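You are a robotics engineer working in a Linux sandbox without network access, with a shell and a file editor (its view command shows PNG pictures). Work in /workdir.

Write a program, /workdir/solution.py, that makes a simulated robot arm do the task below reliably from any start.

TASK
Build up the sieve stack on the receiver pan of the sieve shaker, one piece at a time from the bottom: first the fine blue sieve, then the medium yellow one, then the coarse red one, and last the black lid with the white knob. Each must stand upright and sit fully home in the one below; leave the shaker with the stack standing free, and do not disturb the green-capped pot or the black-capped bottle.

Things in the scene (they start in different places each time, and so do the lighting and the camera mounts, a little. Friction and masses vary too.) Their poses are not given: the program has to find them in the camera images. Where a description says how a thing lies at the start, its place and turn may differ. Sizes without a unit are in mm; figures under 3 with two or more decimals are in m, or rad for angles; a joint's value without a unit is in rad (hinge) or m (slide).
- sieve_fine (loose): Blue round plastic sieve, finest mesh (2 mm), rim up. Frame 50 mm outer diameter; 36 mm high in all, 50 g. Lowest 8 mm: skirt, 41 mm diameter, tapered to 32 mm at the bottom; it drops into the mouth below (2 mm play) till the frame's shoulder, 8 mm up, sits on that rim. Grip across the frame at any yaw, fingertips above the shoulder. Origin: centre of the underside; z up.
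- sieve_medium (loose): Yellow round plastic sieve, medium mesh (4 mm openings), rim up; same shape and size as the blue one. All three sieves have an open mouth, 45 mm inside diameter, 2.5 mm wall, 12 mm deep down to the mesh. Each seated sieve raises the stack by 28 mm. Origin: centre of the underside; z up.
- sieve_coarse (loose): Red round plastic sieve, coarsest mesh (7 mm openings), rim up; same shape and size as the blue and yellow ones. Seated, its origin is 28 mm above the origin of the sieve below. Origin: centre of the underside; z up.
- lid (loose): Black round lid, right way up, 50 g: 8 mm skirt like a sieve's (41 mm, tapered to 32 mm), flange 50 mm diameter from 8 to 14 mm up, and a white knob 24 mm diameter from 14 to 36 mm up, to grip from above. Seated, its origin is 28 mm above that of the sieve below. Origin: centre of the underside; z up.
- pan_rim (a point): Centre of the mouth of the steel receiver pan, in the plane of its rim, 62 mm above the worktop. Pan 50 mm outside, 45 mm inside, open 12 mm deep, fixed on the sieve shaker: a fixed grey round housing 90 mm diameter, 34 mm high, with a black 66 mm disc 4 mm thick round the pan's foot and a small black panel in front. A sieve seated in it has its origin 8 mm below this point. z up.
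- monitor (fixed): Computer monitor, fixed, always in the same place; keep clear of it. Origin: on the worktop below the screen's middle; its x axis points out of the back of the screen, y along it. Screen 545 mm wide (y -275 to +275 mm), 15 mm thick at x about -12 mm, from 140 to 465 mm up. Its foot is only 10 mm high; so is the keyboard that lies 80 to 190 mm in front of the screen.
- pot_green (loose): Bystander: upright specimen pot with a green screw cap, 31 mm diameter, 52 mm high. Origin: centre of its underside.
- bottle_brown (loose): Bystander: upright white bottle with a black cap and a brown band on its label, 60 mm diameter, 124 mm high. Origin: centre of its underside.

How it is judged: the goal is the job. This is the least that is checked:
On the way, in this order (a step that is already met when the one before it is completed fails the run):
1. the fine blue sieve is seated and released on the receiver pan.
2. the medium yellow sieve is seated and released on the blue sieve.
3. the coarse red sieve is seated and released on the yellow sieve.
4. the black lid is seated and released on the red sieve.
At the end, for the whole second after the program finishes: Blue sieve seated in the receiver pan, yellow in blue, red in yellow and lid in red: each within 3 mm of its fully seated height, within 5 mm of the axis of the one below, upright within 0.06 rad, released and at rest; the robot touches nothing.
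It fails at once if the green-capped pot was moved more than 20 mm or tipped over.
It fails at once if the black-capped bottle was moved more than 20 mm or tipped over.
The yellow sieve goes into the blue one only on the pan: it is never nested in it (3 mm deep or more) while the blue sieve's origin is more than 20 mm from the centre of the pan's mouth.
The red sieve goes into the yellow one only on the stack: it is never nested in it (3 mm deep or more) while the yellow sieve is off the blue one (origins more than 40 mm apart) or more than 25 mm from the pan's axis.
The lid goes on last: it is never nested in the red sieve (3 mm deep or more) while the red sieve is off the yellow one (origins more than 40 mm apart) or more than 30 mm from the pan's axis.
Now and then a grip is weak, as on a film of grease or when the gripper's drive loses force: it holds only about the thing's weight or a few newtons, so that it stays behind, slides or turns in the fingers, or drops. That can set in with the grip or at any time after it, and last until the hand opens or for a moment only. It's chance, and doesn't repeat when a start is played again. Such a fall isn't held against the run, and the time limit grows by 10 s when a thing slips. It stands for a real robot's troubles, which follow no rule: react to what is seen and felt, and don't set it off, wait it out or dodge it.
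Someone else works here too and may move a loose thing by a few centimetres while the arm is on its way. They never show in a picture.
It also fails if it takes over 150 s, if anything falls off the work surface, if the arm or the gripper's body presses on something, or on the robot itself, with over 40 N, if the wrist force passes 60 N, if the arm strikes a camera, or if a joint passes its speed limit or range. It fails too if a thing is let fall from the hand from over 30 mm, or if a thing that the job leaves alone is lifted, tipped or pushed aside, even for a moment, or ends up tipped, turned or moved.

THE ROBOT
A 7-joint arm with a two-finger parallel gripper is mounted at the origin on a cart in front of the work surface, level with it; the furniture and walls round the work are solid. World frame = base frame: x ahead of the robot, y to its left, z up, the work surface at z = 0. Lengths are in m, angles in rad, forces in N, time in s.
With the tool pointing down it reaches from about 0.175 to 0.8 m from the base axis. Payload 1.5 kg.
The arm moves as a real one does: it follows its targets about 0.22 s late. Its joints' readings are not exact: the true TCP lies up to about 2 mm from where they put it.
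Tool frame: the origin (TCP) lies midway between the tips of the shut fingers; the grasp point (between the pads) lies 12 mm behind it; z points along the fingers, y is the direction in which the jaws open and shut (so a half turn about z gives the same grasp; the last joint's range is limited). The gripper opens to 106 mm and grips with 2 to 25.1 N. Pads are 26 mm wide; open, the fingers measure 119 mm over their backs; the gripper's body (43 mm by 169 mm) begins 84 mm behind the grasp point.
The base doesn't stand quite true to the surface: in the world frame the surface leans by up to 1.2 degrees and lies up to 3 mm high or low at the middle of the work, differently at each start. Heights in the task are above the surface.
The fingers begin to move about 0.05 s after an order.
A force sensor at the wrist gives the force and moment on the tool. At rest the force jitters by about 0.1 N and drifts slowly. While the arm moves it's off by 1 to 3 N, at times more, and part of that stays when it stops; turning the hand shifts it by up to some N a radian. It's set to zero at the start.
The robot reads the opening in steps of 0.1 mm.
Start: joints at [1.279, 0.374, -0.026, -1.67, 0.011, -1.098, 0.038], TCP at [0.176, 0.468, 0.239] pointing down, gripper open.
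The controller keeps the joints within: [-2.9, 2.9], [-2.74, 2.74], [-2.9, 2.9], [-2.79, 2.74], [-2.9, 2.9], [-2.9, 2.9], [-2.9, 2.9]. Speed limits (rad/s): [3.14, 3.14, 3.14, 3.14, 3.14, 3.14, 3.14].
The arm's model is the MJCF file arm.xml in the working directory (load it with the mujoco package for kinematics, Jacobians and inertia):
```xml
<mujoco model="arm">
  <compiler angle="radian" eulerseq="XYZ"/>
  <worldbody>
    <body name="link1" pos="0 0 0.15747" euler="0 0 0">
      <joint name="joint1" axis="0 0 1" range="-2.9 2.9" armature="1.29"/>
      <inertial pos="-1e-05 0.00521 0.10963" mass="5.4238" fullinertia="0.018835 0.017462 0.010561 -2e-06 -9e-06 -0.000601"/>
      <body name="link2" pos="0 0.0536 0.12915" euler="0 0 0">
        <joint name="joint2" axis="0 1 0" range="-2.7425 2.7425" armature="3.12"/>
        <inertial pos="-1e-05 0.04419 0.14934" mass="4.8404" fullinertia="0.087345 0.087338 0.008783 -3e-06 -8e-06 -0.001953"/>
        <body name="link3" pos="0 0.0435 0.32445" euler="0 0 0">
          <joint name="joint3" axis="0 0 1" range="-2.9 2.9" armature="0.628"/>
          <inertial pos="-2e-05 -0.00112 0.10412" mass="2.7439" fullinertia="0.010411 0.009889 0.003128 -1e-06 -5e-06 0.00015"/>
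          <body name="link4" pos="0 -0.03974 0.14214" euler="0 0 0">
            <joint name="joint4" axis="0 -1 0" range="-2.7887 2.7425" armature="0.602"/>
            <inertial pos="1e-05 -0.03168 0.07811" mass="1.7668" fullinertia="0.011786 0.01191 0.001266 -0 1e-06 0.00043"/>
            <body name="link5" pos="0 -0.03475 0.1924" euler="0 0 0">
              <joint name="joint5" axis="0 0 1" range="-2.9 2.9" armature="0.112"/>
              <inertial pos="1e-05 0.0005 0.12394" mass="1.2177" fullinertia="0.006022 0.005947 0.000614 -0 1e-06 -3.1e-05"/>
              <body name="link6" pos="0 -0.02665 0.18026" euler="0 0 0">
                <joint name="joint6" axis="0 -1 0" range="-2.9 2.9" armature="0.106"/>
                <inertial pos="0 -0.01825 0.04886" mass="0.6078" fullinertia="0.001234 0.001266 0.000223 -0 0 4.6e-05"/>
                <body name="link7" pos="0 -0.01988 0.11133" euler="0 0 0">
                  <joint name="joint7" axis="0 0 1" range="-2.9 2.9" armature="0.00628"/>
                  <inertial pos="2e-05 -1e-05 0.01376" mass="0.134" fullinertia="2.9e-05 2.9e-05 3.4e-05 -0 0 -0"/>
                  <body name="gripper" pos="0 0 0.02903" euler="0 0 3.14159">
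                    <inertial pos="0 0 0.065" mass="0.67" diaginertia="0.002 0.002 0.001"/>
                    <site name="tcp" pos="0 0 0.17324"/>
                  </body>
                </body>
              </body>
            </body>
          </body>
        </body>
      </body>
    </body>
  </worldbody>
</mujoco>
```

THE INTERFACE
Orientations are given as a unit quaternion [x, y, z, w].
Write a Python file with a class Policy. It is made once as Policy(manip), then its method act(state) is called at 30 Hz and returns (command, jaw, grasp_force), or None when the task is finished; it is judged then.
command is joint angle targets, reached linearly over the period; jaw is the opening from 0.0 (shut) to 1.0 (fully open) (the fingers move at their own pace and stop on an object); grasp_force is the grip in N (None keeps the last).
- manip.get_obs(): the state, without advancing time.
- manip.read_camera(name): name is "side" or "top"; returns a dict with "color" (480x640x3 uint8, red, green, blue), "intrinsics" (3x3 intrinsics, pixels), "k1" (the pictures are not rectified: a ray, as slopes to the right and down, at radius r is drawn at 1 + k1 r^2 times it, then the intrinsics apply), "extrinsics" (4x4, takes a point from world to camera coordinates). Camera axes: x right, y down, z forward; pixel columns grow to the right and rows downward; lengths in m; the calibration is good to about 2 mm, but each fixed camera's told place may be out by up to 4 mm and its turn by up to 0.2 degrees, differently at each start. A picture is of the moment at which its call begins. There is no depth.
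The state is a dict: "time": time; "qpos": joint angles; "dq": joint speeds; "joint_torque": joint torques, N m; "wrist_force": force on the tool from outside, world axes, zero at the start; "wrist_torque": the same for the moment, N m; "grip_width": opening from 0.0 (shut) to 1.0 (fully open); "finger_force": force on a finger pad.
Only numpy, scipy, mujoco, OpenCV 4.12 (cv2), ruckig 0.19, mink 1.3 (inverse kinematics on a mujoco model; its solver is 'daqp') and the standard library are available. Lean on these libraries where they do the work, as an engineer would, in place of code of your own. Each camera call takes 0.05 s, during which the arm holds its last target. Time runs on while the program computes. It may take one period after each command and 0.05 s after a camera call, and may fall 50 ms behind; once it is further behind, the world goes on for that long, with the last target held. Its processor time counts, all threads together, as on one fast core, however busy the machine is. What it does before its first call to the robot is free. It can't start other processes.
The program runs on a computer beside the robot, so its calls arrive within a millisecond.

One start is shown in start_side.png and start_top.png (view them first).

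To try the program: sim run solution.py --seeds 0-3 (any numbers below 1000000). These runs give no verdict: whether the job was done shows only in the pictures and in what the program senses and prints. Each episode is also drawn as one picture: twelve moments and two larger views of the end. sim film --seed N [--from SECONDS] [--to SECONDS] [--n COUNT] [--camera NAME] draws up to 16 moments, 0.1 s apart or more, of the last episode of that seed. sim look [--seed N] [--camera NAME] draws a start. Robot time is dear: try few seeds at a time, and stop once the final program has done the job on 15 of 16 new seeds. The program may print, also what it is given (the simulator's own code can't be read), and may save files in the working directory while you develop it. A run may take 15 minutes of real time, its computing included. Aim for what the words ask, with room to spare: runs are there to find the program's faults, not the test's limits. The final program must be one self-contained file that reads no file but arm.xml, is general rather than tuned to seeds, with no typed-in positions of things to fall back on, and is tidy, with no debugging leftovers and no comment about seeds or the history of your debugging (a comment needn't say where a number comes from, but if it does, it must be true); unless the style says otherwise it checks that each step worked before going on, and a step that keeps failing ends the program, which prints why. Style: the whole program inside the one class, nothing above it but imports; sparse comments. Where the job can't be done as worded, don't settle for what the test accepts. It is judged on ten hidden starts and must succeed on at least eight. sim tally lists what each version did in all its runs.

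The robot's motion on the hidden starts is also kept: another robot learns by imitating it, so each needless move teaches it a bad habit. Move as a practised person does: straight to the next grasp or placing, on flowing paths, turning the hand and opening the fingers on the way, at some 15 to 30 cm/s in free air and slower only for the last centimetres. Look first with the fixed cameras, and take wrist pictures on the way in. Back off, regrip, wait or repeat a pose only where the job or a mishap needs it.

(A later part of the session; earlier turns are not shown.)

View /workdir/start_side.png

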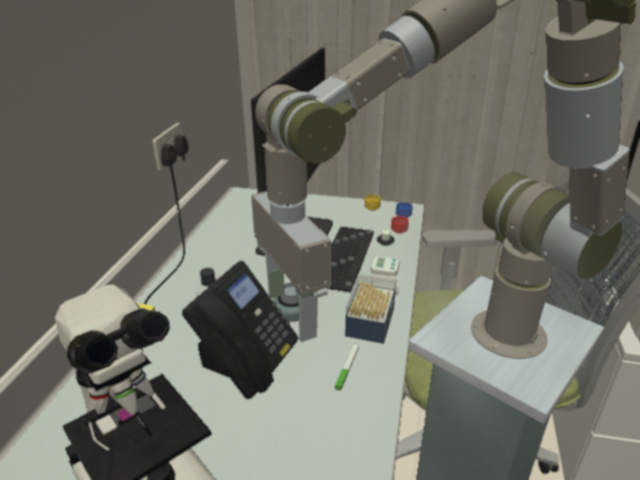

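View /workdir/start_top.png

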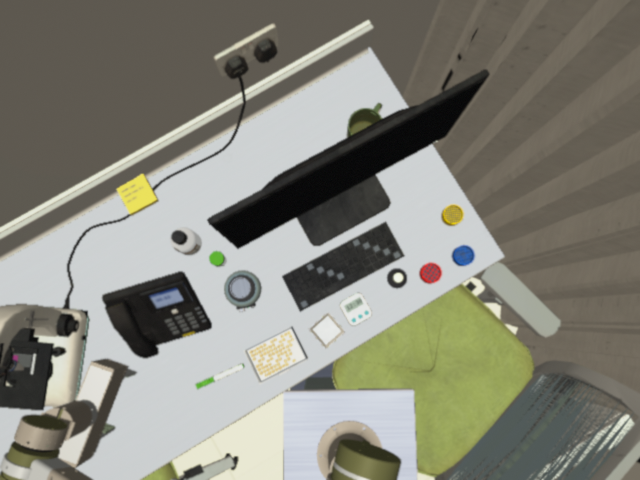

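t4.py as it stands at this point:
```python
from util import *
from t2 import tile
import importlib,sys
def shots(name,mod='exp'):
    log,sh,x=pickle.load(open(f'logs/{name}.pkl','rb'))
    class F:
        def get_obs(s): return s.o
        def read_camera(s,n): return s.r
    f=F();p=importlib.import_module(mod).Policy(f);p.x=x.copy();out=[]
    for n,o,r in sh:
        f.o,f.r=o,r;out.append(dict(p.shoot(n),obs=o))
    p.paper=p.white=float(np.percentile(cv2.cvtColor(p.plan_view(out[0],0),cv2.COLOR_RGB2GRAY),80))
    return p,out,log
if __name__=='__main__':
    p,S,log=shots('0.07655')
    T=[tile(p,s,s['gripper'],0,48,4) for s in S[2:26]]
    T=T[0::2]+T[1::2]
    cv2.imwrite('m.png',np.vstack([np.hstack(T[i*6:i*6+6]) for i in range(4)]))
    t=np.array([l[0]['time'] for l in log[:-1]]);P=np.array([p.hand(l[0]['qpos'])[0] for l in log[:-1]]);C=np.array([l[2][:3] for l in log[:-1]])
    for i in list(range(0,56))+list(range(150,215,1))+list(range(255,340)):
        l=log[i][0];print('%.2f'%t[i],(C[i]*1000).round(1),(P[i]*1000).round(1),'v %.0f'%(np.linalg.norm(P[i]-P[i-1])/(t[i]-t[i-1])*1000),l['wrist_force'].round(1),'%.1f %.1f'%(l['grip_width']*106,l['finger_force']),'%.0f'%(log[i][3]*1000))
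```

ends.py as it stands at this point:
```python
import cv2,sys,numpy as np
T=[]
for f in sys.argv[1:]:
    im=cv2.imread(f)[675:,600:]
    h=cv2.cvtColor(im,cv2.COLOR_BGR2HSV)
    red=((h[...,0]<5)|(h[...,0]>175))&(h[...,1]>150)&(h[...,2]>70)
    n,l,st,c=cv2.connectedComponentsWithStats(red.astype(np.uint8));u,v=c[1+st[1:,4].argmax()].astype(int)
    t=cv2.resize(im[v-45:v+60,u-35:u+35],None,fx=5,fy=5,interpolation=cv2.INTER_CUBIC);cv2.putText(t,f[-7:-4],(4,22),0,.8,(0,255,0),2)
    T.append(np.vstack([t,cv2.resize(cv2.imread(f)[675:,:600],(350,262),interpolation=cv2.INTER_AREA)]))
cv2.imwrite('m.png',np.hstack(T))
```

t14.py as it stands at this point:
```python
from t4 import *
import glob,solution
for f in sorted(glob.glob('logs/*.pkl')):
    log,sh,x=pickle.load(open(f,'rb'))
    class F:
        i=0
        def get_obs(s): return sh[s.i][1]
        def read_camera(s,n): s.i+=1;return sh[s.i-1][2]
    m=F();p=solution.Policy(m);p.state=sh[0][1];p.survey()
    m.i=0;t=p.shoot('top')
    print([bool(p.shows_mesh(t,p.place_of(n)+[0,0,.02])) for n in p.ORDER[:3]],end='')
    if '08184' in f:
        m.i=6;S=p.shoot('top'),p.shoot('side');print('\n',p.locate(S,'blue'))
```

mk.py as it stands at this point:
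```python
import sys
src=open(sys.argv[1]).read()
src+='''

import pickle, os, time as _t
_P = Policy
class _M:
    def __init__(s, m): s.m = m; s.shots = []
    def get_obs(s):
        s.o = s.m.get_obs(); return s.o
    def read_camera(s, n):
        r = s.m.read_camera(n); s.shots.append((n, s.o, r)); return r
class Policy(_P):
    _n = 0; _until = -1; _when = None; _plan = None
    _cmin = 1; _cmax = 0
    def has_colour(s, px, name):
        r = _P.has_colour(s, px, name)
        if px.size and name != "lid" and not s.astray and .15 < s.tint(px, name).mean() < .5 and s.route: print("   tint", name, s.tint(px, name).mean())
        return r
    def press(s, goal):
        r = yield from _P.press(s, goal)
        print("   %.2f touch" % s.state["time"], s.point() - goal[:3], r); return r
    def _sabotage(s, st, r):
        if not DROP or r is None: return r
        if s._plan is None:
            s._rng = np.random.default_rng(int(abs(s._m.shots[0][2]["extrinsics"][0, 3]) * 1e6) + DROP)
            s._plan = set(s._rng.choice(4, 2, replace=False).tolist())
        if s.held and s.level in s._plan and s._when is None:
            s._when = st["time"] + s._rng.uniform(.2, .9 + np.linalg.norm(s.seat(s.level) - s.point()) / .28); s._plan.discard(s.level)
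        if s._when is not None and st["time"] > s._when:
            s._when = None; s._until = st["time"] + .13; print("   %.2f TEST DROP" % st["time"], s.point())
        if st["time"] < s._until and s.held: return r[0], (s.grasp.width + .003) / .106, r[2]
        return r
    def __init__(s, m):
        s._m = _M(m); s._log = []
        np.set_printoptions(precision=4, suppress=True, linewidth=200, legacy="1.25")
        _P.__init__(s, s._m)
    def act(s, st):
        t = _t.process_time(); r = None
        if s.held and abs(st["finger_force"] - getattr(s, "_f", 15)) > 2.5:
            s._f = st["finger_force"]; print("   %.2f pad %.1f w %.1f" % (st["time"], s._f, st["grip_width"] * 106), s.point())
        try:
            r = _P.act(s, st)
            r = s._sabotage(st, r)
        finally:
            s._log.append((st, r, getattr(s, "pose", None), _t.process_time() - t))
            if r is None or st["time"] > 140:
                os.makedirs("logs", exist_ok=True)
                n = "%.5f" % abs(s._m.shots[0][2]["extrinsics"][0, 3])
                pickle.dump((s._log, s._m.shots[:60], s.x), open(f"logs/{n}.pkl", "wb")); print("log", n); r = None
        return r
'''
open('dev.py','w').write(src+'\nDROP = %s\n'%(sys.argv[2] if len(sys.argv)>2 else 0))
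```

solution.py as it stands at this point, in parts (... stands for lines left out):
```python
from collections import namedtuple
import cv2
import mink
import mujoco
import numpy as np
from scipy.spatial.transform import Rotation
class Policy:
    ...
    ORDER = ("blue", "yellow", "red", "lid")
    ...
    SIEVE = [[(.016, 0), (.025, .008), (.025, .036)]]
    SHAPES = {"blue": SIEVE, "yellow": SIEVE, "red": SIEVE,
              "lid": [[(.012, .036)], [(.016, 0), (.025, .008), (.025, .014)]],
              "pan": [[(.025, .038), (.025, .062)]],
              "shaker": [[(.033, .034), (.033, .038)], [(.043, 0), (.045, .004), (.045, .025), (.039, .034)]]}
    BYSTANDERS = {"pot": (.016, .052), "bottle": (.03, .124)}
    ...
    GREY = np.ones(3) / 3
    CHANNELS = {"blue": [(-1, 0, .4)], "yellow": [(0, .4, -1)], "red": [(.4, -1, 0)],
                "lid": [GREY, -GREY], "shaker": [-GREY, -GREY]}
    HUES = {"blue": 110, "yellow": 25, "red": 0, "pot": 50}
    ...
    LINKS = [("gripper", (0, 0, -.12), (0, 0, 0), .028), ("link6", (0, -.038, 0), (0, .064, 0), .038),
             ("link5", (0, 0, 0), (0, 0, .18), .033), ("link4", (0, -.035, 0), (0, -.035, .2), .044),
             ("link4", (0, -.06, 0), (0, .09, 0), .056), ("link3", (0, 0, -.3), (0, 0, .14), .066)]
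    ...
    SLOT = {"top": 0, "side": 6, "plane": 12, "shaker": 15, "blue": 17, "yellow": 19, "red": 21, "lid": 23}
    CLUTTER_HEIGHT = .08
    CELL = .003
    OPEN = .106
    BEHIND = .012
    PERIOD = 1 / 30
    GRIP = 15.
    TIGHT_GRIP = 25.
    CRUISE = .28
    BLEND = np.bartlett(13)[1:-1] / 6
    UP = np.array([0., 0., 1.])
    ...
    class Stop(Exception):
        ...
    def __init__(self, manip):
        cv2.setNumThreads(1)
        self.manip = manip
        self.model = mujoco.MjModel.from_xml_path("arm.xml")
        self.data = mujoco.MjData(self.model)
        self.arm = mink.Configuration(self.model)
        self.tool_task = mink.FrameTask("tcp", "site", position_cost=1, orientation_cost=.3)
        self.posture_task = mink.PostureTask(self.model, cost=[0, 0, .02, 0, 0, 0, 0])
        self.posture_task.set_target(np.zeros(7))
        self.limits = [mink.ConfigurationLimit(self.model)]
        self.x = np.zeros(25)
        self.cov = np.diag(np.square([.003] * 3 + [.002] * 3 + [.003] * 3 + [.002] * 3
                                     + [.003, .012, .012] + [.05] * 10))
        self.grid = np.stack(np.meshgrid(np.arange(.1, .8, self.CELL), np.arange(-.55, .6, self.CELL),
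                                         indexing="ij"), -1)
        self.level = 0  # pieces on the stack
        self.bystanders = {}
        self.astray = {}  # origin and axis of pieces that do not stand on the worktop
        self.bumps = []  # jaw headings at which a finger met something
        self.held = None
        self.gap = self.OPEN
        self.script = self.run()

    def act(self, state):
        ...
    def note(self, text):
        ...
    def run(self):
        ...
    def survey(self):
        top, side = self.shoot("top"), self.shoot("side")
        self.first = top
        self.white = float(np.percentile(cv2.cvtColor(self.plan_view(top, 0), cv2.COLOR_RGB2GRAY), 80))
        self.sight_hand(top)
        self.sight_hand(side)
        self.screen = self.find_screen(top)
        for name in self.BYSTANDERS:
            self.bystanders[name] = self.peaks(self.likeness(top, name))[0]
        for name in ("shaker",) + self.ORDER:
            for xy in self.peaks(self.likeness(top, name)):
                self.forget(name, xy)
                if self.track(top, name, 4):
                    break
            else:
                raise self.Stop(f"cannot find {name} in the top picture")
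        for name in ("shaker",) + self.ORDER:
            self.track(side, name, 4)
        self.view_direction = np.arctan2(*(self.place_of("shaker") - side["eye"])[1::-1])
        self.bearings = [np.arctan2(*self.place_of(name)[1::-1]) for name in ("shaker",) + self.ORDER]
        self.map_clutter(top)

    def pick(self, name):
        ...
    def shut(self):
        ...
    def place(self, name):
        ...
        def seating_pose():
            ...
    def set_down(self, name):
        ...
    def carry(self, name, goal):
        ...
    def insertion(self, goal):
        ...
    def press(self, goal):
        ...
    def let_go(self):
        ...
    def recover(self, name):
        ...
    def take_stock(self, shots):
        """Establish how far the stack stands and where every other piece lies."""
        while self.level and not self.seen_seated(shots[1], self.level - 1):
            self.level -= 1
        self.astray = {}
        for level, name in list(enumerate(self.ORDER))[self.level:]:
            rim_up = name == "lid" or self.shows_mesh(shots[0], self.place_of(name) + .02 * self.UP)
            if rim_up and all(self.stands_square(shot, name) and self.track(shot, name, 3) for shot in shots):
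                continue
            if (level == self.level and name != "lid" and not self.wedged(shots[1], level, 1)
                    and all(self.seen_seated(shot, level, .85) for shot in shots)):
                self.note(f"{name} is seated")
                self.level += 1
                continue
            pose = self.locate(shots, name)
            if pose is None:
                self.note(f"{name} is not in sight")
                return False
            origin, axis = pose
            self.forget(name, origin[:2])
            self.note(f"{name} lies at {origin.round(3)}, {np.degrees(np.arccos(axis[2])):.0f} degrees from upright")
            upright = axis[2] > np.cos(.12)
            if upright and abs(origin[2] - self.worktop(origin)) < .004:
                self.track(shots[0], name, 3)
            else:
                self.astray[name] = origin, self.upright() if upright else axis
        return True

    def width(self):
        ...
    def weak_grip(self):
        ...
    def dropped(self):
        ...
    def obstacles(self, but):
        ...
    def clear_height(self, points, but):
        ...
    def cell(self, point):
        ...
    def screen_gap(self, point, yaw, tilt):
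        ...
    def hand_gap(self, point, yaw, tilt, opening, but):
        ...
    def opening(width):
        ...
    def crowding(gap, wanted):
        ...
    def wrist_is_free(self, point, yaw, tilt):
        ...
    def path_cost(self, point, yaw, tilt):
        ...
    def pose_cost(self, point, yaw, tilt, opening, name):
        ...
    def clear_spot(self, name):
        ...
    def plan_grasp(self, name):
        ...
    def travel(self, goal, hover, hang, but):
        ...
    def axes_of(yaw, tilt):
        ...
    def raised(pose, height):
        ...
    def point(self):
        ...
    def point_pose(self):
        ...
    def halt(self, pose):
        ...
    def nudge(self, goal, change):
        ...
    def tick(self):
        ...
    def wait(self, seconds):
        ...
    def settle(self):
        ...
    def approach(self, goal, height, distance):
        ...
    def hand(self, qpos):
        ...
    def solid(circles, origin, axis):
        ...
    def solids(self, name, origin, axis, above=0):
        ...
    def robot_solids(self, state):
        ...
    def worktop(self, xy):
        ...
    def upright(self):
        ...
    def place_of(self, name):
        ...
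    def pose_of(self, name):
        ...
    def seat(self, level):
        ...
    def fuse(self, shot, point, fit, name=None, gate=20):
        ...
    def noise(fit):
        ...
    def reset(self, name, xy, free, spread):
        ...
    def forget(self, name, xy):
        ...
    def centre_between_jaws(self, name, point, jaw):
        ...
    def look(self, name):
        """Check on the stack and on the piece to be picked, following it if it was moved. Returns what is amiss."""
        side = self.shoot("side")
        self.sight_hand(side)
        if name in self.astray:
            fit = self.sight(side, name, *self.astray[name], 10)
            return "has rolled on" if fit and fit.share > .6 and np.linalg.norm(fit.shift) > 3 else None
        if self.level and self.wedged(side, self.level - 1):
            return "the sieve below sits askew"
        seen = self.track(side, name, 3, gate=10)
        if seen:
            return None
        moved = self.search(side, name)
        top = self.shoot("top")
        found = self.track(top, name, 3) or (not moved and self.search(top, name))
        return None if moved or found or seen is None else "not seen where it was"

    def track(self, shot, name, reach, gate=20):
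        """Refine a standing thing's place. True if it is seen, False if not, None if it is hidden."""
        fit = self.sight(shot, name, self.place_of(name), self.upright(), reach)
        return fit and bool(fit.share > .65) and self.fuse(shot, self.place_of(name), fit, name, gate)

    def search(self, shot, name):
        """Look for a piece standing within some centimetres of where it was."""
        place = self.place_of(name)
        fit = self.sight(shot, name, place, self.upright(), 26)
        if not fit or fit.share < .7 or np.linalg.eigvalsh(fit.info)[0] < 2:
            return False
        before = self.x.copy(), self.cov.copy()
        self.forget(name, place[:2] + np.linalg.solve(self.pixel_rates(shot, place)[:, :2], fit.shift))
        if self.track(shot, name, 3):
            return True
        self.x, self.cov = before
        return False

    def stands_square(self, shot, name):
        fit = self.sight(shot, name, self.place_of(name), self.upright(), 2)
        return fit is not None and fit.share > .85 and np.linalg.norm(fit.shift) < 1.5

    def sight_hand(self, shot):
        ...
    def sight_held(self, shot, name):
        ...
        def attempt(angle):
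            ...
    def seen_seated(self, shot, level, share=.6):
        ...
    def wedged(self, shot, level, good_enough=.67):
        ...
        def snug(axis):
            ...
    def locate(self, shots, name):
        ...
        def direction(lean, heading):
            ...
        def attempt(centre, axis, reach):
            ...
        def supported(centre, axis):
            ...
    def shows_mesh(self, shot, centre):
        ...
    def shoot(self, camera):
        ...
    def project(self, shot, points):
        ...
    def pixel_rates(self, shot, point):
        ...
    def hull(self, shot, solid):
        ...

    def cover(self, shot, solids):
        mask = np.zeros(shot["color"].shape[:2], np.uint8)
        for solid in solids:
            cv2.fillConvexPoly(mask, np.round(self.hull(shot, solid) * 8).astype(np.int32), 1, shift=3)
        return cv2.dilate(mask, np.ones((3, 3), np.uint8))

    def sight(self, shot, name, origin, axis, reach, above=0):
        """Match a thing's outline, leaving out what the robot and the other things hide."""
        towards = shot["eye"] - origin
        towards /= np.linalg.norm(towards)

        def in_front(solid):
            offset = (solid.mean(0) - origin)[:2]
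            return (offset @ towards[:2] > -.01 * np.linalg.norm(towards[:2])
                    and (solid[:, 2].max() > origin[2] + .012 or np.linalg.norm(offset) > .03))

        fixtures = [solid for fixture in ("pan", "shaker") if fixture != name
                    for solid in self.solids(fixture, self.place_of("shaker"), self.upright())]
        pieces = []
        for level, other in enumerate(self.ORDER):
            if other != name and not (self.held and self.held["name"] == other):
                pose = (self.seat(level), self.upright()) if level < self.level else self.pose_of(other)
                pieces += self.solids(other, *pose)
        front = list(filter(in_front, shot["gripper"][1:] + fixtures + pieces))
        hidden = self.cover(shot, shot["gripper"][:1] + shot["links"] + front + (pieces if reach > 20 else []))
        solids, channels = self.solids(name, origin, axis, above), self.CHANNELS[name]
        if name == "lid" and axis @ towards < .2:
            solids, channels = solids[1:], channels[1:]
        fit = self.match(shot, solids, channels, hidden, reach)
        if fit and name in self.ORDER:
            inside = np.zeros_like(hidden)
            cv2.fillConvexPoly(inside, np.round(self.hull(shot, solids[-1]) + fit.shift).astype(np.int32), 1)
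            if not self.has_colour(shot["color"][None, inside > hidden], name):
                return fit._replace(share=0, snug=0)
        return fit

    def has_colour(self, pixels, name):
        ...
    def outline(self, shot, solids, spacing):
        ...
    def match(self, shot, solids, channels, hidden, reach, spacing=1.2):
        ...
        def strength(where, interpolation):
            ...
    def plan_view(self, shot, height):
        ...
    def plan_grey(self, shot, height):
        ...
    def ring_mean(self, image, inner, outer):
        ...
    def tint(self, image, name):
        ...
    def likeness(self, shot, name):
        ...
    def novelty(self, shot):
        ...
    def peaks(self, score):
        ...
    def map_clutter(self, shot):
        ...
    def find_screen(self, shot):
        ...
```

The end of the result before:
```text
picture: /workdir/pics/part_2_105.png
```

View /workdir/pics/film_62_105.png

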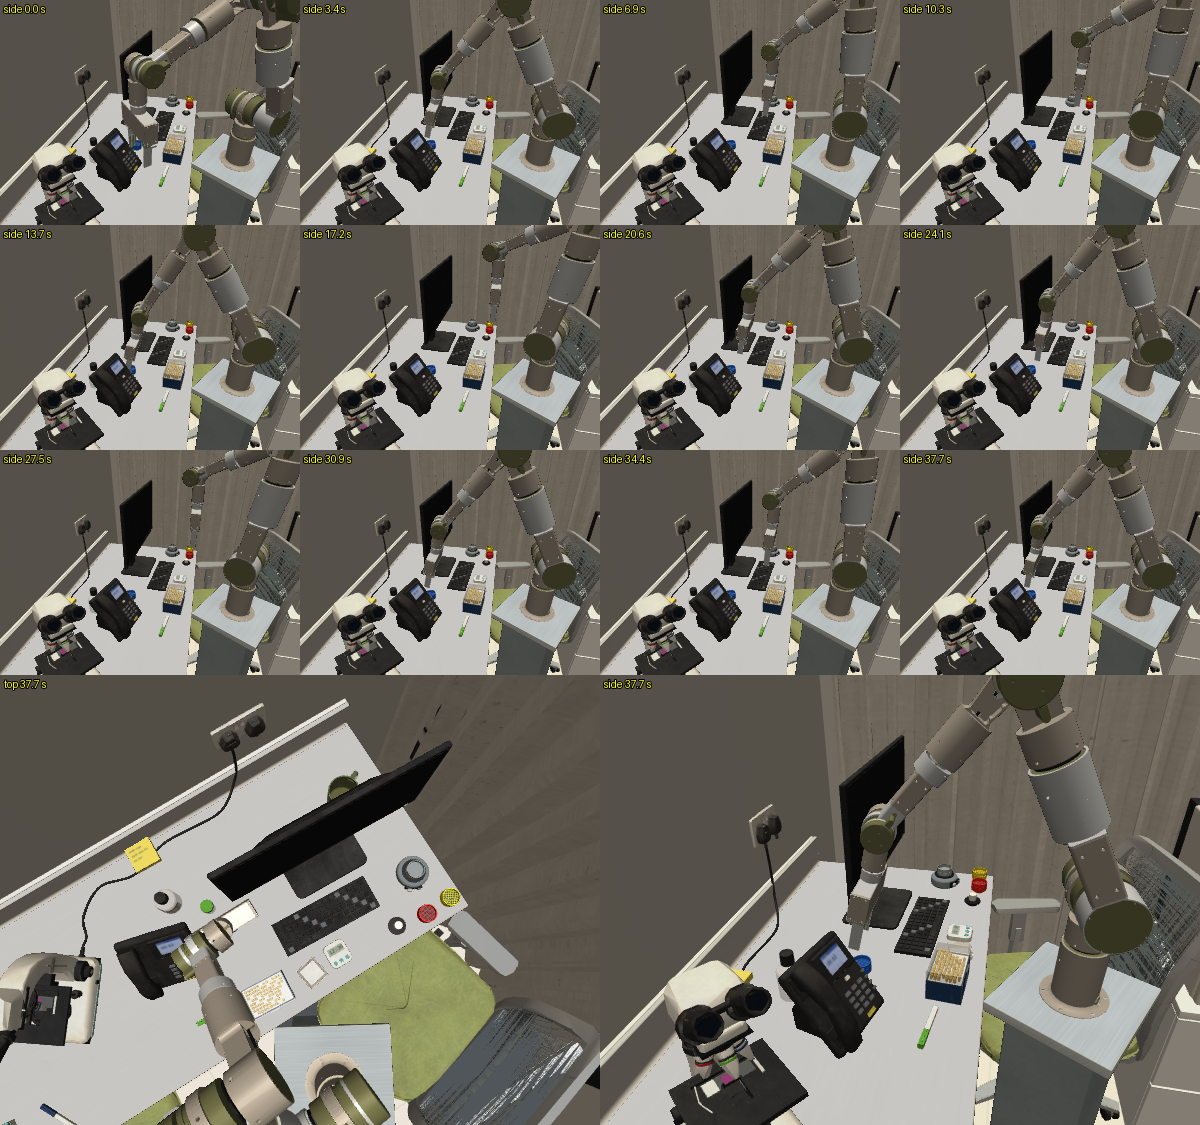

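```bash
cd /workdir && cp solution.py sol_v13.py && python - <<'E'
s=open('solution.py').read()
def rep(a,b):
    global s
    assert s.count(a)==1,(s.count(a),a)
    s=s.replace(a,b)
rep('''        self.bumps = []  # jaw headings at which a finger met something
''','''        self.obscured = set()  # pieces that only the top camera sees
        self.bumps = []  # jaw headings at which a finger met something
''')
rep('''            self.track(side, name, 4)
        self.view''','''            if self.track(side, name, 4) is False:
                self.obscured.add(name)
        self.view''')
rep('''        while self.level and not self.seen_seated(shots[1], self.level - 1):
            self.level -= 1
        self.astray = {}
        for level, name in list(enumerate(self.ORDER))[self.level:]:
            rim_up = name == "lid" or self.shows_mesh(shots[0], self.place_of(name) + .02 * self.UP)
''','''        top, side = shots
        while self.level and not self.seen_seated(side, self.level - 1):
            self.level -= 1
        self.astray, self.obscured = {}, set()
        for level, name in list(enumerate(self.ORDER))[self.level:]:
            rim_up = name == "lid" or self.shows_mesh(top, self.place_of(name) + .02 * self.UP)
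''')
rep('self.wedged(shots[1], level, 1)','self.wedged(side, level, 1)')
rep('''            if pose is None:
                self.note(f"{name} is not in sight")
''','''            if pose is None and self.search(top, name) and self.stands_square(top, name):
                pose = self.place_of(name), self.upright()
            if pose is None:
                self.note(f"{name} is not in sight")
''')
rep('''                self.track(shots[0], name, 3)
            else:''','''                self.track(top, name, 3)
                if not self.track(side, name, 3):
                    self.obscured.add(name)
            else:''')
rep('''        return None if moved or found or seen is None else "not seen where it was"
''','''        return None if moved or found or seen is None or name in self.obscured else "not seen where it was"
''')
rep('''        fit = self.sight(shot, name, self.place_of(name), self.upright(), reach)
        return fit and''','''        fit = self.sight_standing(shot, name, reach)
        return fit and''')
rep('fit = self.sight(shot, name, place, self.upright(), 26)','fit = self.sight_standing(shot, name, 26)')
rep('''        fit = self.sight(shot, name, self.place_of(name), self.upright(), 2)
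        return fit is not None and fit.share > .85 and np.linalg.norm(fit.shift) < 1.5
''','''        fit = self.sight_standing(shot, name, 2)
        return fit is not None and fit.share > .85 and np.linalg.norm(fit.shift) < 1.5

    def sight_standing(self, shot, name, reach):
        """Match a thing on the worktop. From the side, a sieve may be partly behind dark desk equipment."""
        veil = 0
        if shot["name"] == "side" and name in self.HUES:
            _, saturation, value = cv2.split(cv2.cvtColor(shot["color"], cv2.COLOR_RGB2HSV))
            veil = cv2.erode(((value < .45 * self.white) & (saturation < 110)).astype(np.uint8), None)
        return self.sight(shot, name, self.place_of(name), self.upright(), reach, veil=veil)
''')
rep('def sight(self, shot, name, origin, axis, reach, above=0):','def sight(self, shot, name, origin, axis, reach, above=0, veil=0):')
rep('''        hidden = self.cover(shot, shot["gripper"][:1] + shot["links"] + front + (pieces if reach > 20 else []))
''','''        hidden = veil | self.cover(shot, shot["gripper"][:1] + shot["links"] + front + (pieces if reach > 20 else []))
''')
open('solution.py','w').write(s)
E
awk 'length>120' solution.py
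cat > t15.py <<'E'
from t4 import *
import glob,solution,sol_v13,time
for f in sorted(glob.glob('logs/*.pkl')):
    log,sh,x=pickle.load(open(f,'rb'))
    class F:
        i=0
        def get_obs(s): return sh[s.i][1]
        def read_camera(s,n): s.i+=1;return sh[s.i-1][2]
    R=[]
    for mod in (sol_v13,solution):
        m=F();p=mod.Policy(m);p.state=sh[0][1];p.survey()
        m.i=2;s=p.shoot('side');fit=p.sight_standing(s,'blue',3) if mod is solution else p.sight(s,'blue',p.place_of('blue'),p.upright(),3)
        t=time.process_time();r=p.look.__func__ and (p.track(s,'blue',3) or p.search(s,'blue'));R.append((p.x[15:].copy(),fit and round(fit.share,2),r,time.process_time()-t))
    print(f,p.obscured,'%.2f mm'%(np.abs(R[0][0]-R[1][0]).max()*1000),R[0][1:3],R[1][1:3],'%.0f ms'%(R[1][3]*1000))
E
python t15.py
```

```text
logs/0.04597.pkl {'shaker'} 0.00 mm (np.float64(1.0), True) (np.float64(1.0), True) 3 ms
logs/0.04658.pkl set() 0.00 mm (np.float64(1.0), True) (np.float64(1.0), True) 3 ms
logs/0.04854.pkl {'shaker'} 0.00 mm (np.float64(1.0), True) (np.float64(1.0), True) 3 ms
logs/0.05863.pkl set() 0.00 mm (np.float64(1.0), True) (np.float64(1.0), True) 3 ms
logs/0.06341.pkl set() 0.00 mm (np.float64(1.0), True) (np.float64(1.0), True) 14 ms
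logs/0.06791.pkl set() 0.00 mm (np.float64(1.0), True) (np.float64(1.0), True) 3 ms
logs/0.06810.pkl set() 0.00 mm (np.float64(1.0), True) (np.float64(1.0), True) 13 ms
logs/0.06980.pkl set() 0.00 mm (np.float64(1.0), True) (np.float64(1.0), True) 13 ms
logs/0.07290.pkl {'shaker'} 0.00 mm (np.float64(1.0), True) (np.float64(1.0), True) 3 ms
logs/0.07372.pkl set() 0.00 mm (np.float64(0.3), True) (np.float64(0.3), True) 14 ms
logs/0.07428.pkl set() 0.00 mm (np.float64(1.0), True) (np.float64(1.0), True) 3 ms
logs/0.07552.pkl {'shaker'} 0.00 mm (np.float64(0.27), True) (np.float64(0.27), True) 13 ms
logs/0.07580.pkl set() 0.00 mm (np.float64(1.0), True) (np.float64(1.0), True) 3 ms
logs/0.07655.pkl set() 0.00 mm (np.float64(1.0), True) (np.float64(1.0), True) 3 ms
logs/0.07853.pkl set() 0.00 mm (np.float64(1.0), True) (np.float64(1.0), True) 3 ms
logs/0.08063.pkl set() 0.00 mm (np.float64(0.14), True) (np.float64(0.14), True) 12 ms
logs/0.08184.pkl set() 0.00 mm (np.float64(1.0), True) (np.float64(1.0), True) 3 ms
logs/0.08286.pkl set() 0.00 mm (np.float64(0.09), True) (np.float64(0.09), True) 13 ms
```

```bash
cd /workdir && python - <<'E'
s=open('solution.py').read()
def rep(a,b):
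    global s
    assert s.count(a)==1,(s.count(a),a)
    s=s.replace(a,b)
rep('''            rim_up = name == "lid" or self.shows_mesh(top, self.place_of(name) + .02 * self.UP)
            if rim_up and all(self.stands_square(shot, name) and self.track(shot, name, 3) for shot in shots):
                continue
''','''            standing = ((self.track(top, name, 3) or self.search(top, name)) and self.stands_square(top, name)
                        and (name == "lid" or self.shows_mesh(top, self.place_of(name) + .02 * self.UP)))
            if standing and (self.stands_square(side, name) or self.sight_standing(side, name, 2) is None):
                self.track(side, name, 3)
                continue
''')
rep('if pose is None and self.search(top, name) and self.stands_square(top, name):','if pose is None and standing:')
open('solution.py','w').write(s)
E
awk 'length>120' solution.py; sed -n 334,372p solution.py; python mk.py solution.py 0; sim run dev.py --seeds 105
```

```text

    def take_stock(self, shots):
        """Establish how far the stack stands and where every other piece lies."""
        top, side = shots
        while self.level and not self.seen_seated(side, self.level - 1):
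            self.level -= 1
        self.astray, self.obscured = {}, set()
        for level, name in list(enumerate(self.ORDER))[self.level:]:
            standing = ((self.track(top, name, 3) or self.search(top, name)) and self.stands_square(top, name)
                        and (name == "lid" or self.shows_mesh(top, self.place_of(name) + .02 * self.UP)))
            if standing and (self.stands_square(side, name) or self.sight_standing(side, name, 2) is None):
                self.track(side, name, 3)
                continue
            if (level == self.level and name != "lid" and not self.wedged(side, level, 1)
                    and all(self.seen_seated(shot, level, .85) for shot in shots)):
                self.note(f"{name} is seated")
                self.level += 1
                continue
            pose = self.locate(shots, name)
            if pose is None and standing:
                pose = self.place_of(name), self.upright()
            if pose is None:
                self.note(f"{name} is not in sight")
                return False
            origin, axis = pose
            self.forget(name, origin[:2])
            self.note(f"{name} lies at {origin.round(3)}, {np.degrees(np.arccos(axis[2])):.0f} degrees from upright")
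            upright = axis[2] > np.cos(.12)
            if upright and abs(origin[2] - self.worktop(origin)) < .004:
                self.track(top, name, 3)
                if not self.track(side, name, 3):
                    self.obscured.add(name)
            else:
                self.astray[name] = origin, self.upright() if upright else axis
        return True

    def width(self):
        return self.state["grip_width"] * self.OPEN

seed 105: ran (26.36 s, 0.19 s of it while the program computed)
  peaks (forces smoothed over 0.04 s; joint_speed as a share of its limit): {'wrist_N': 6.67, 'joint_speed': 0.29}; upsets: ['sieve_fine was moved 29 mm at 1.4 s']
  printed:
      1.5 s: blue has moved 29 mm
       7.28 touch [ 0.0005 -0.0003 -0.0005] [-1.2361  0.314   4.2674]
      7.8 s: blue is seated
       12.84 touch [ 0.0002 -0.0001 -0.0004] [-1.3797  0.9677  7.2311]
     13.3 s: yellow is seated
       18.24 touch [ 0.0002 -0.0001 -0.0009] [-1.4198  0.6895  6.149 ]
     18.7 s: red is seated
       23.91 touch [ 0.0004 -0.     -0.001 ] [-1.0381  0.6713  3.8167]
     25.0 s: lid is seated
    log 0.09862
seed 105 drawn, picture: /workdir/pics/film_63_105.png
1 run
```

```bash
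cd /workdir && python - <<'E'
s=open('solution.py').read()
a='''            standing = ((self.track(top, name, 3) or self.search(top, name)) and self.stands_square(top, name)
'''
assert a in s
s=s.replace(a,a+'''                        and np.linalg.norm(self.place_of(name) - self.place_of("shaker")) > .06
''')
open('solution.py','w').write(s)
E
sim run solution.py --seeds 200-203 | tee o.txt; python ends.py pics/film_63_105.png $(grep -o '/workdir/pics/[^ ]*png' o.txt)
```

View /workdir/m.png

```text
seed 200: ran (28.16 s, 0.19 s of it while the program computed)
  peaks (forces smoothed over 0.04 s; joint_speed as a share of its limit): {'wrist_N': 6.99, 'joint_speed': 0.29}
  printed:
      7.6 s: blue is seated
     12.7 s: yellow is seated
     18.5 s: red is seated
     26.8 s: lid is seated
seed 201: ran (29.79 s, 0.19 s of it while the program computed)
  peaks (forces smoothed over 0.04 s; joint_speed as a share of its limit): {'wrist_N': 5.82, 'joint_speed': 0.32}
  printed:
      8.0 s: blue is seated
     14.0 s: yellow is seated
     19.8 s: red is seated
     28.4 s: lid is seated
seed 202: ran (28.65 s, 0.18 s of it while the program computed)
  peaks (forces smoothed over 0.04 s; joint_speed as a share of its limit): {'wrist_N': 6.98, 'joint_speed': 0.3}
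  printed:
      7.8 s: blue is seated
     15.5 s: yellow is seated
     20.9 s: red is seated
     27.3 s: lid is seated
seed 203: ran (32.23 s, 0.18 s of it while the program computed)
  peaks (forces smoothed over 0.04 s; joint_speed as a share of its limit): {'wrist_N': 16.18, 'joint_speed': 0.3}; upsets: ['sieve_fine was moved 23 mm at 2.6 s']
  printed:
      2.7 s: blue has moved 23 mm
      7.8 s: blue is seated
     12.9 s: yellow: not seen in its seat
     18.3 s: red: a finger landed on something
     20.3 s: red: a finger landed on something
     22.2 s: red: a finger landed on something
     24.1 s: red: a finger landed on something
     26.1 s: red: a finger landed on something
     28.0 s: red: a finger landed on something
     29.9 s: red: a finger landed on something
    Stopped: red keeps failing: a finger landed on something
seed 200 drawn, picture: /workdir/pics/film_67_200.png
seed 201 drawn, picture: /workdir/pics/film_67_201.png
seed 202 drawn, picture: /workdir/pics/film_67_202.png
seed 203 drawn, picture: /workdir/pics/film_67_203.png
4 run
```

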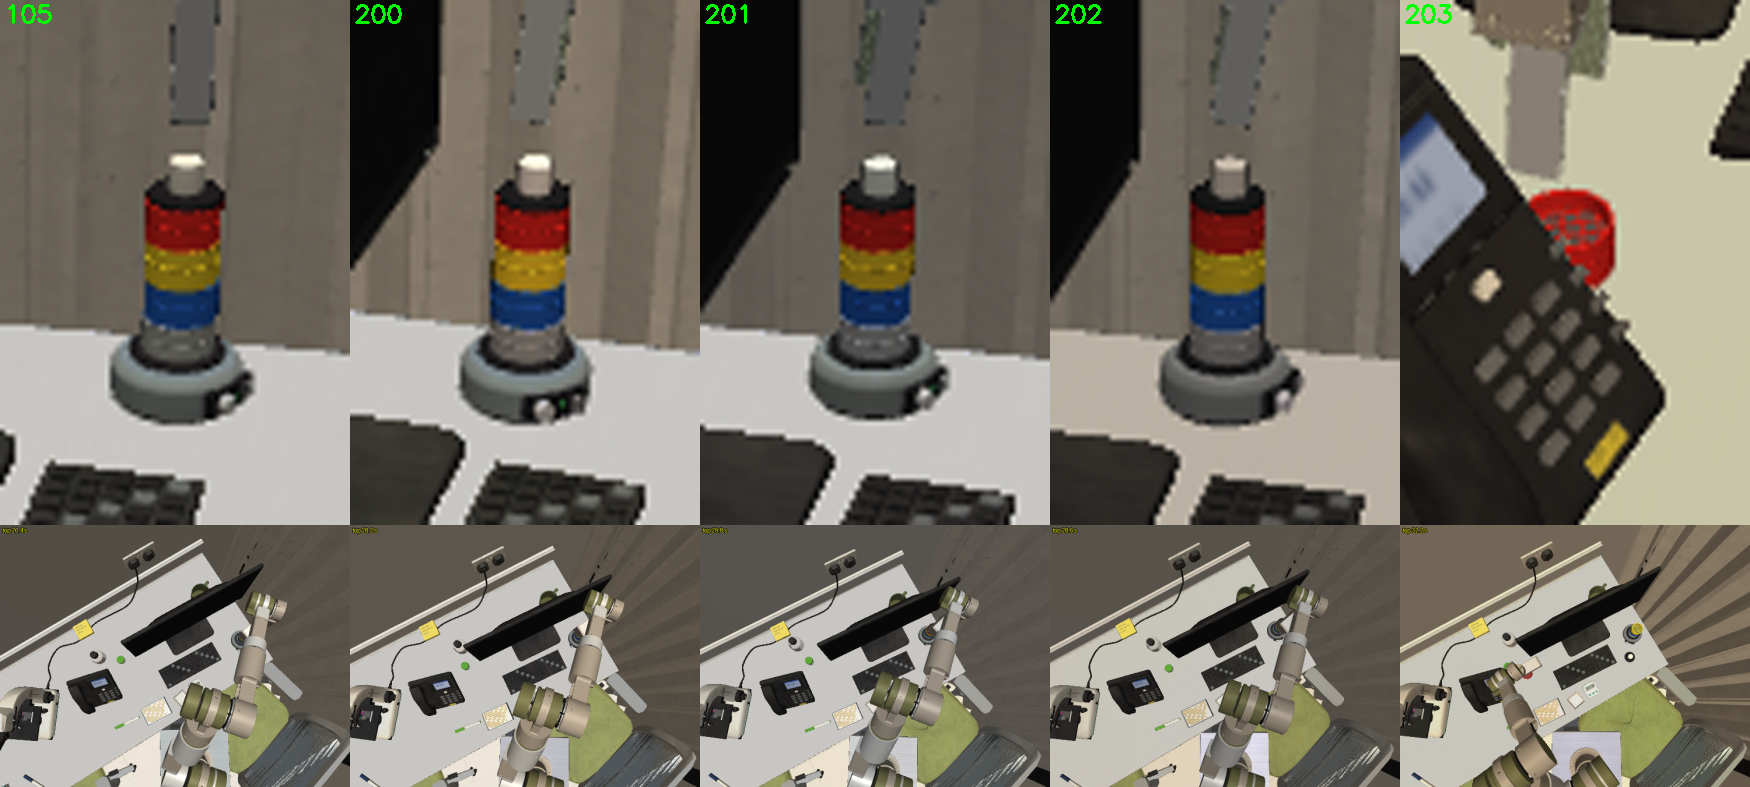

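```bash
cd /workdir && python mk.py solution.py 0 && sed -i 's/if r is None or st\["time"\] > 140/if r is None or st["time"] > 19/' dev.py && sim run dev.py --seeds 203; sim film --seed 203 --from 17.6 --to 18.4 --n 4 --camera side;  sim film --seed 203 --from 15 --to 18.3 --n 4 --camera top
```

```text
seed 203: ran (20.33 s, 0.2 s of it while the program computed)
  peaks (forces smoothed over 0.04 s; joint_speed as a share of its limit): {'wrist_N': 5.61, 'joint_speed': 0.3}; upsets: ['sieve_fine was moved 23 mm at 2.6 s']
  printed:
      2.7 s: blue has moved 23 mm
       tint blue 0.4567901234567901
       7.28 touch [-0.      0.0001  0.0005] [-1.46    1.1567  4.585 ]
      7.8 s: blue: not seen in its seat
       14.33 pad 6.3 w 50.5 [ 0.5272 -0.3065  0.0326]
       14.37 pad 3.2 w 50.7 [ 0.5273 -0.3066  0.0324]
     14.4 s: yellow: weak grip, taking hold again
       14.50 pad 0.0 w 51.7 [ 0.5271 -0.3065  0.0321]
       14.93 pad 25.0 w 50.0 [ 0.5271 -0.3065  0.0325]
       17.55 touch [ 0.0003 -0.0002  0.    ] [-1.7403  1.1643  5.7505]
     18.1 s: yellow: not seen in its seat
    log 0.05815
seed 203 drawn, picture: /workdir/pics/film_68_203.png
1 run
picture: /workdir/pics/part_3_203.png
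picture: /workdir/pics/part_4_203.png
```

```bash
cd /workdir && cat > t16.py <<'E'
from t4 import *
import solution
p,S,log=shots('0.05815','solution')
print([(s['name'][0],round(s['obs']['time'],1)) for s in S])
def at(n,t): return min([s for s in S if s['name']==n],key=lambda s:abs(s['obs']['time']-t))
T=[]
for t,l in ((7.8,0),(9,0),(11,0),(13,0),(18.1,1),(19,1)):
    s=at('side',t);p.level=l+1
    f=p.sight(s,p.ORDER[l],p.seat(l),p.upright(),4,.008);print(s['obs']['time'],f and (f.shift,f.share,f.snug),p.wedged(s,l),p.seen_seated(s,l))
    u,v=p.project(s,p.seat(l)+[0,0,.02]).round().astype(int);r=22
    T.append(cv2.resize(s['color'][v-r:v+r,u-r:u+r,::-1],(220,220),interpolation=cv2.INTER_CUBIC))
log,sh,x=pickle.load(open('logs/0.05815.pkl','rb'))
class F:
    i=0
    def get_obs(s): return sh[s.i][1]
    def read_camera(s,n): s.i+=1;return sh[s.i-1][2]
m=F();p=solution.Policy(m);p.state=sh[0][1];p.survey();print(p.x[15:],p.obscured,p.bystanders)
v=p.plan_view(p.first,.02)[...,::-1].copy();w=v.copy();w[p.clutter==0]=(0,0,255);w[(p.room==0)&(p.clutter>0)]//=2
p.level=2;p.halt(np.r_[p.seat(1),-1.5,0]);g=p.plan_grasp('red');print(g,p.hand_gap(g.pose[:3],g.pose[3],g.pose[4],.076,'red'))
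b=np.vstack([v,w])[::-1,::-1];b=cv2.resize(b,None,fx=2.2,fy=2.2)
a=np.hstack(T);o=np.zeros((a.shape[0]+b.shape[0],a.shape[1],3),np.uint8);o[:220]=a;o[220:,:b.shape[1]]=b
cv2.imwrite('m.png',o)
E
python t16.py
```

View /workdir/m.png

View /workdir/pics/film_67_203.png

```text
[('t', 0.0), ('s', 0.1), ('s', 2.7), ('t', 2.8), ('s', 3.4), ('s', 4.5), ('s', 6.1), ('s', 7.8), ('s', 8.8), ('t', 11.0), ('s', 11.0), ('s', 12.6), ('s', 13.1), ('s', 14.2), ('s', 16.2), ('s', 18.1)]
7.7833 (array([-0.207 ,  0.2223]), np.float64(0.9696969696969697), np.float64(0.6606168718407742)) True False
8.8333 (array([-0.2471, -0.2287]), np.float64(1.0), np.float64(0.7143202879696472)) False True
11.0333 (array([-0.2402, -0.2375]), np.float64(1.0), np.float64(0.7016103080044945)) False True
13.1 (array([-0.2325, -0.2301]), np.float64(1.0), np.float64(0.7087942440863431)) False True
18.05 (array([-0.127 , -0.2327]), np.float64(1.0), np.float64(0.6344337465894578)) True False
18.05 (array([-0.127 , -0.2327]), np.float64(1.0), np.float64(0.6344337465894578)) True False
[ 0.6153 -0.2242  0.4108 -0.173   0.528  -0.3074  0.4188  0.2803  0.5013 -0.2093] set() {'pot': array([0.448, 0.365]), 'bottle': array([0.574, 0.359])}
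Grasp(pose=array([ 0.4186,  0.2805,  0.028 , -1.0811,  0.1047]), width=0.05, hang=0.027, spot=None, end_angles=(np.float64(-0.9764012244017012), np.float64(0.10471975511965978))) 0.029654636529681644
```

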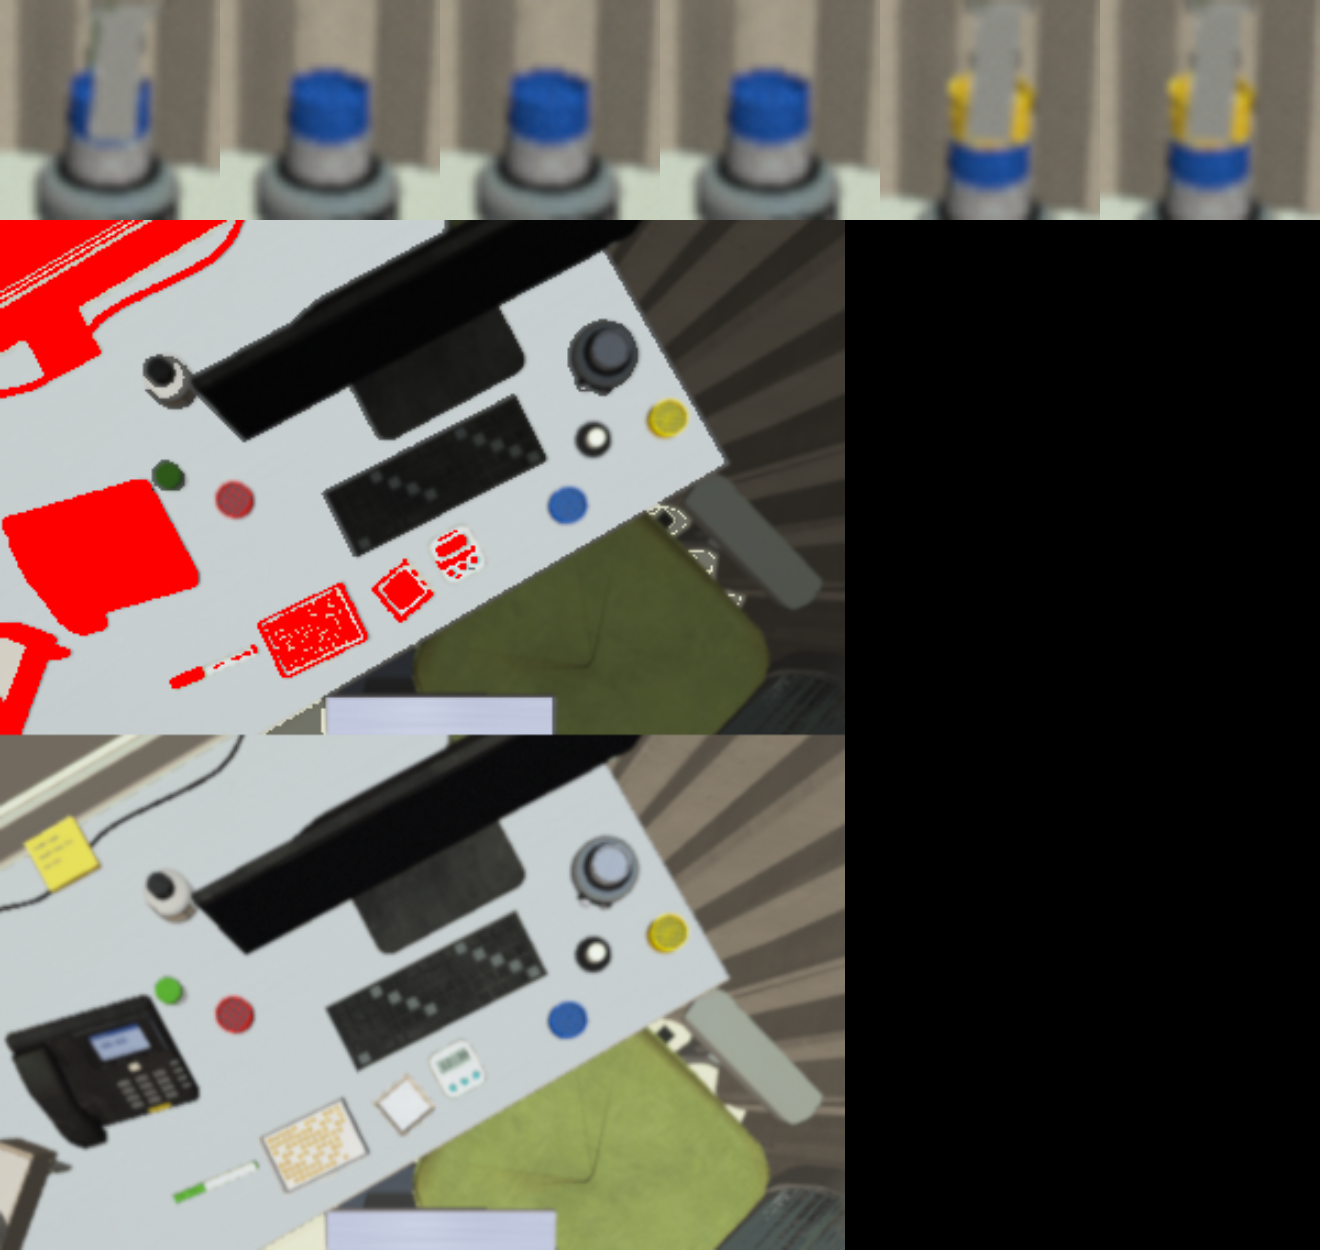

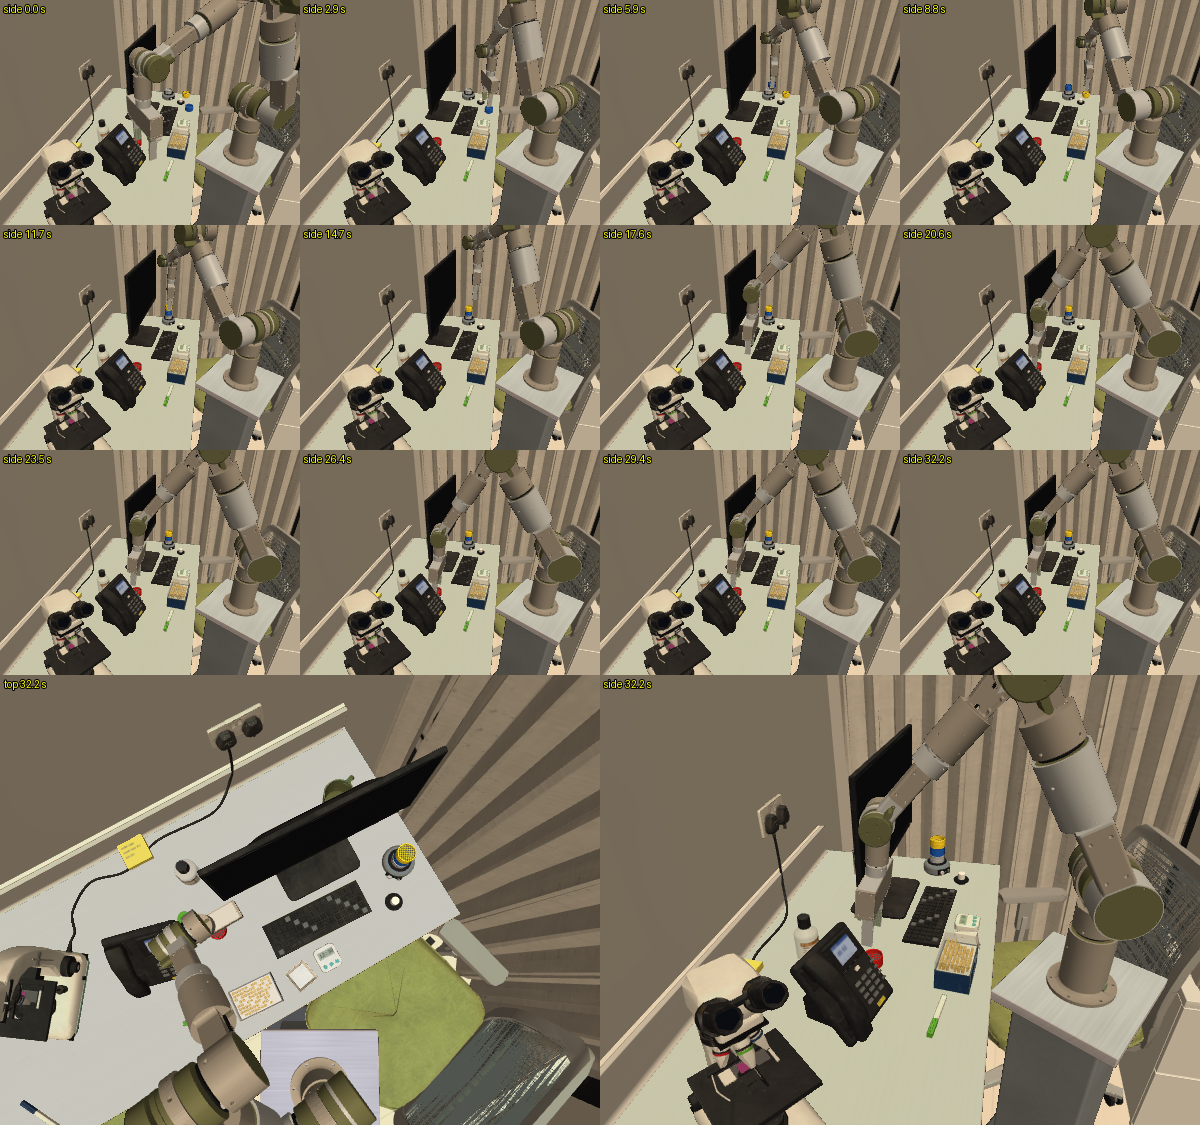

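```bash
cd /workdir && cat > t17.py <<'E'
from t4 import *
p,S,log=shots('0.05815','solution')
top=[s for s in S if s['name']=='top'][2];side=[s for s in S if s['name']=='side' and s['obs']['time']>10.9][0]
T=[]
for s,c in((top,(.36,.43,.05)),(side,(.36,.41,.06))):
    u,v=p.project(s,np.array(c)).round().astype(int);r=85
    im=cv2.resize(s['color'][v-r:v+r,u-r:u+r,::-1],None,fx=4,fy=4,interpolation=cv2.INTER_CUBIC);im=(255*(im/255)**.55).astype(np.uint8);print(u-r,v-r,s['eye']);T.append(im)
cv2.imwrite('m.png',np.hstack(T))
E
python t17.py
```

View /workdir/m.png

```text
75 220 [0.2943 0.0889 1.3781]
179 246 [-0.2539  0.9032  0.7539]
```

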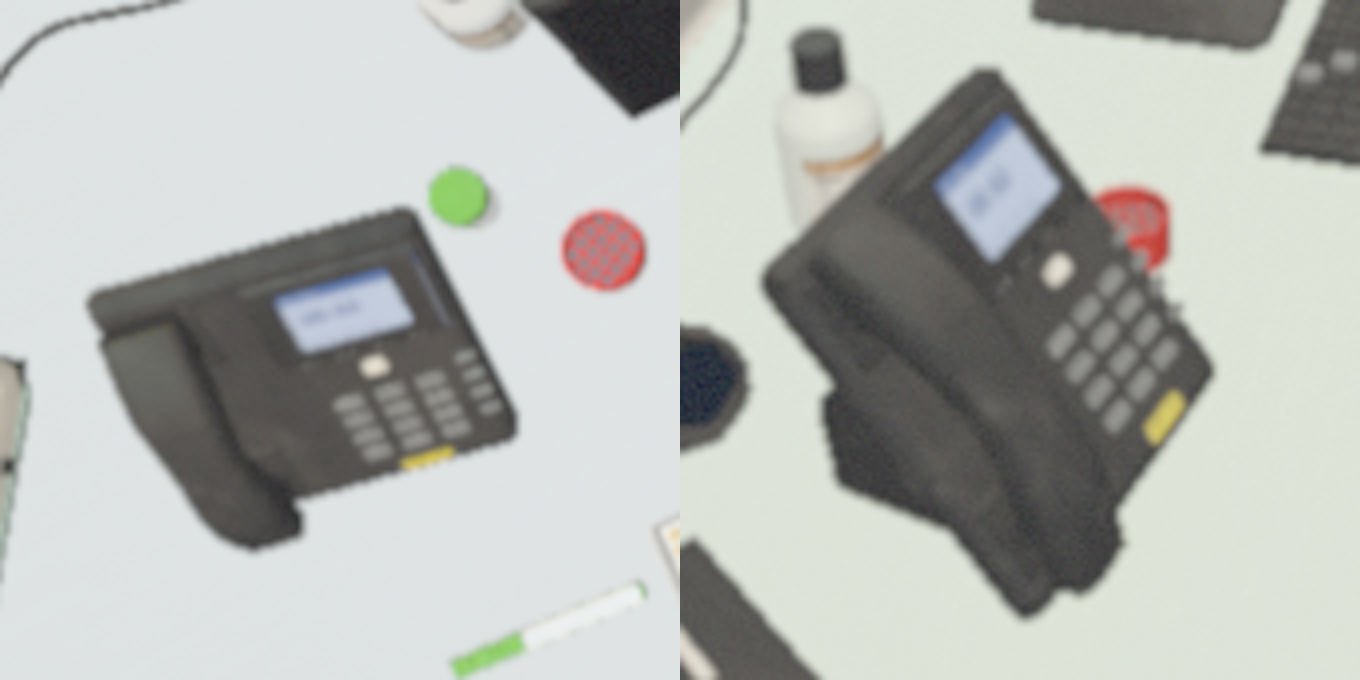

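```bash
cd /workdir && cat >> t17.py <<'E'
from scipy.optimize import least_squares
for a,b in(((408,212),(985,72)),((515,428),(1212,368)),((90,298),(765,275))):
    a=np.array(a)/4+(75,220);b=(np.array(b)-(680,0))/4+(179,246)
    r=least_squares(lambda q:np.r_[p.project(top,q)-a,p.project(side,q)-b],[.4,.4,.1]);print(r.x,r.cost)
E
python t17.py
```

```text
75 220 [0.2943 0.0889 1.3781]
179 246 [-0.2539  0.9032  0.7539]
[0.4241 0.3653 0.1688] 0.021449544936427405
[0.3078 0.3296 0.0179] 0.28572654074784304
[0.3769 0.534  0.17  ] 0.031609451478209726
```

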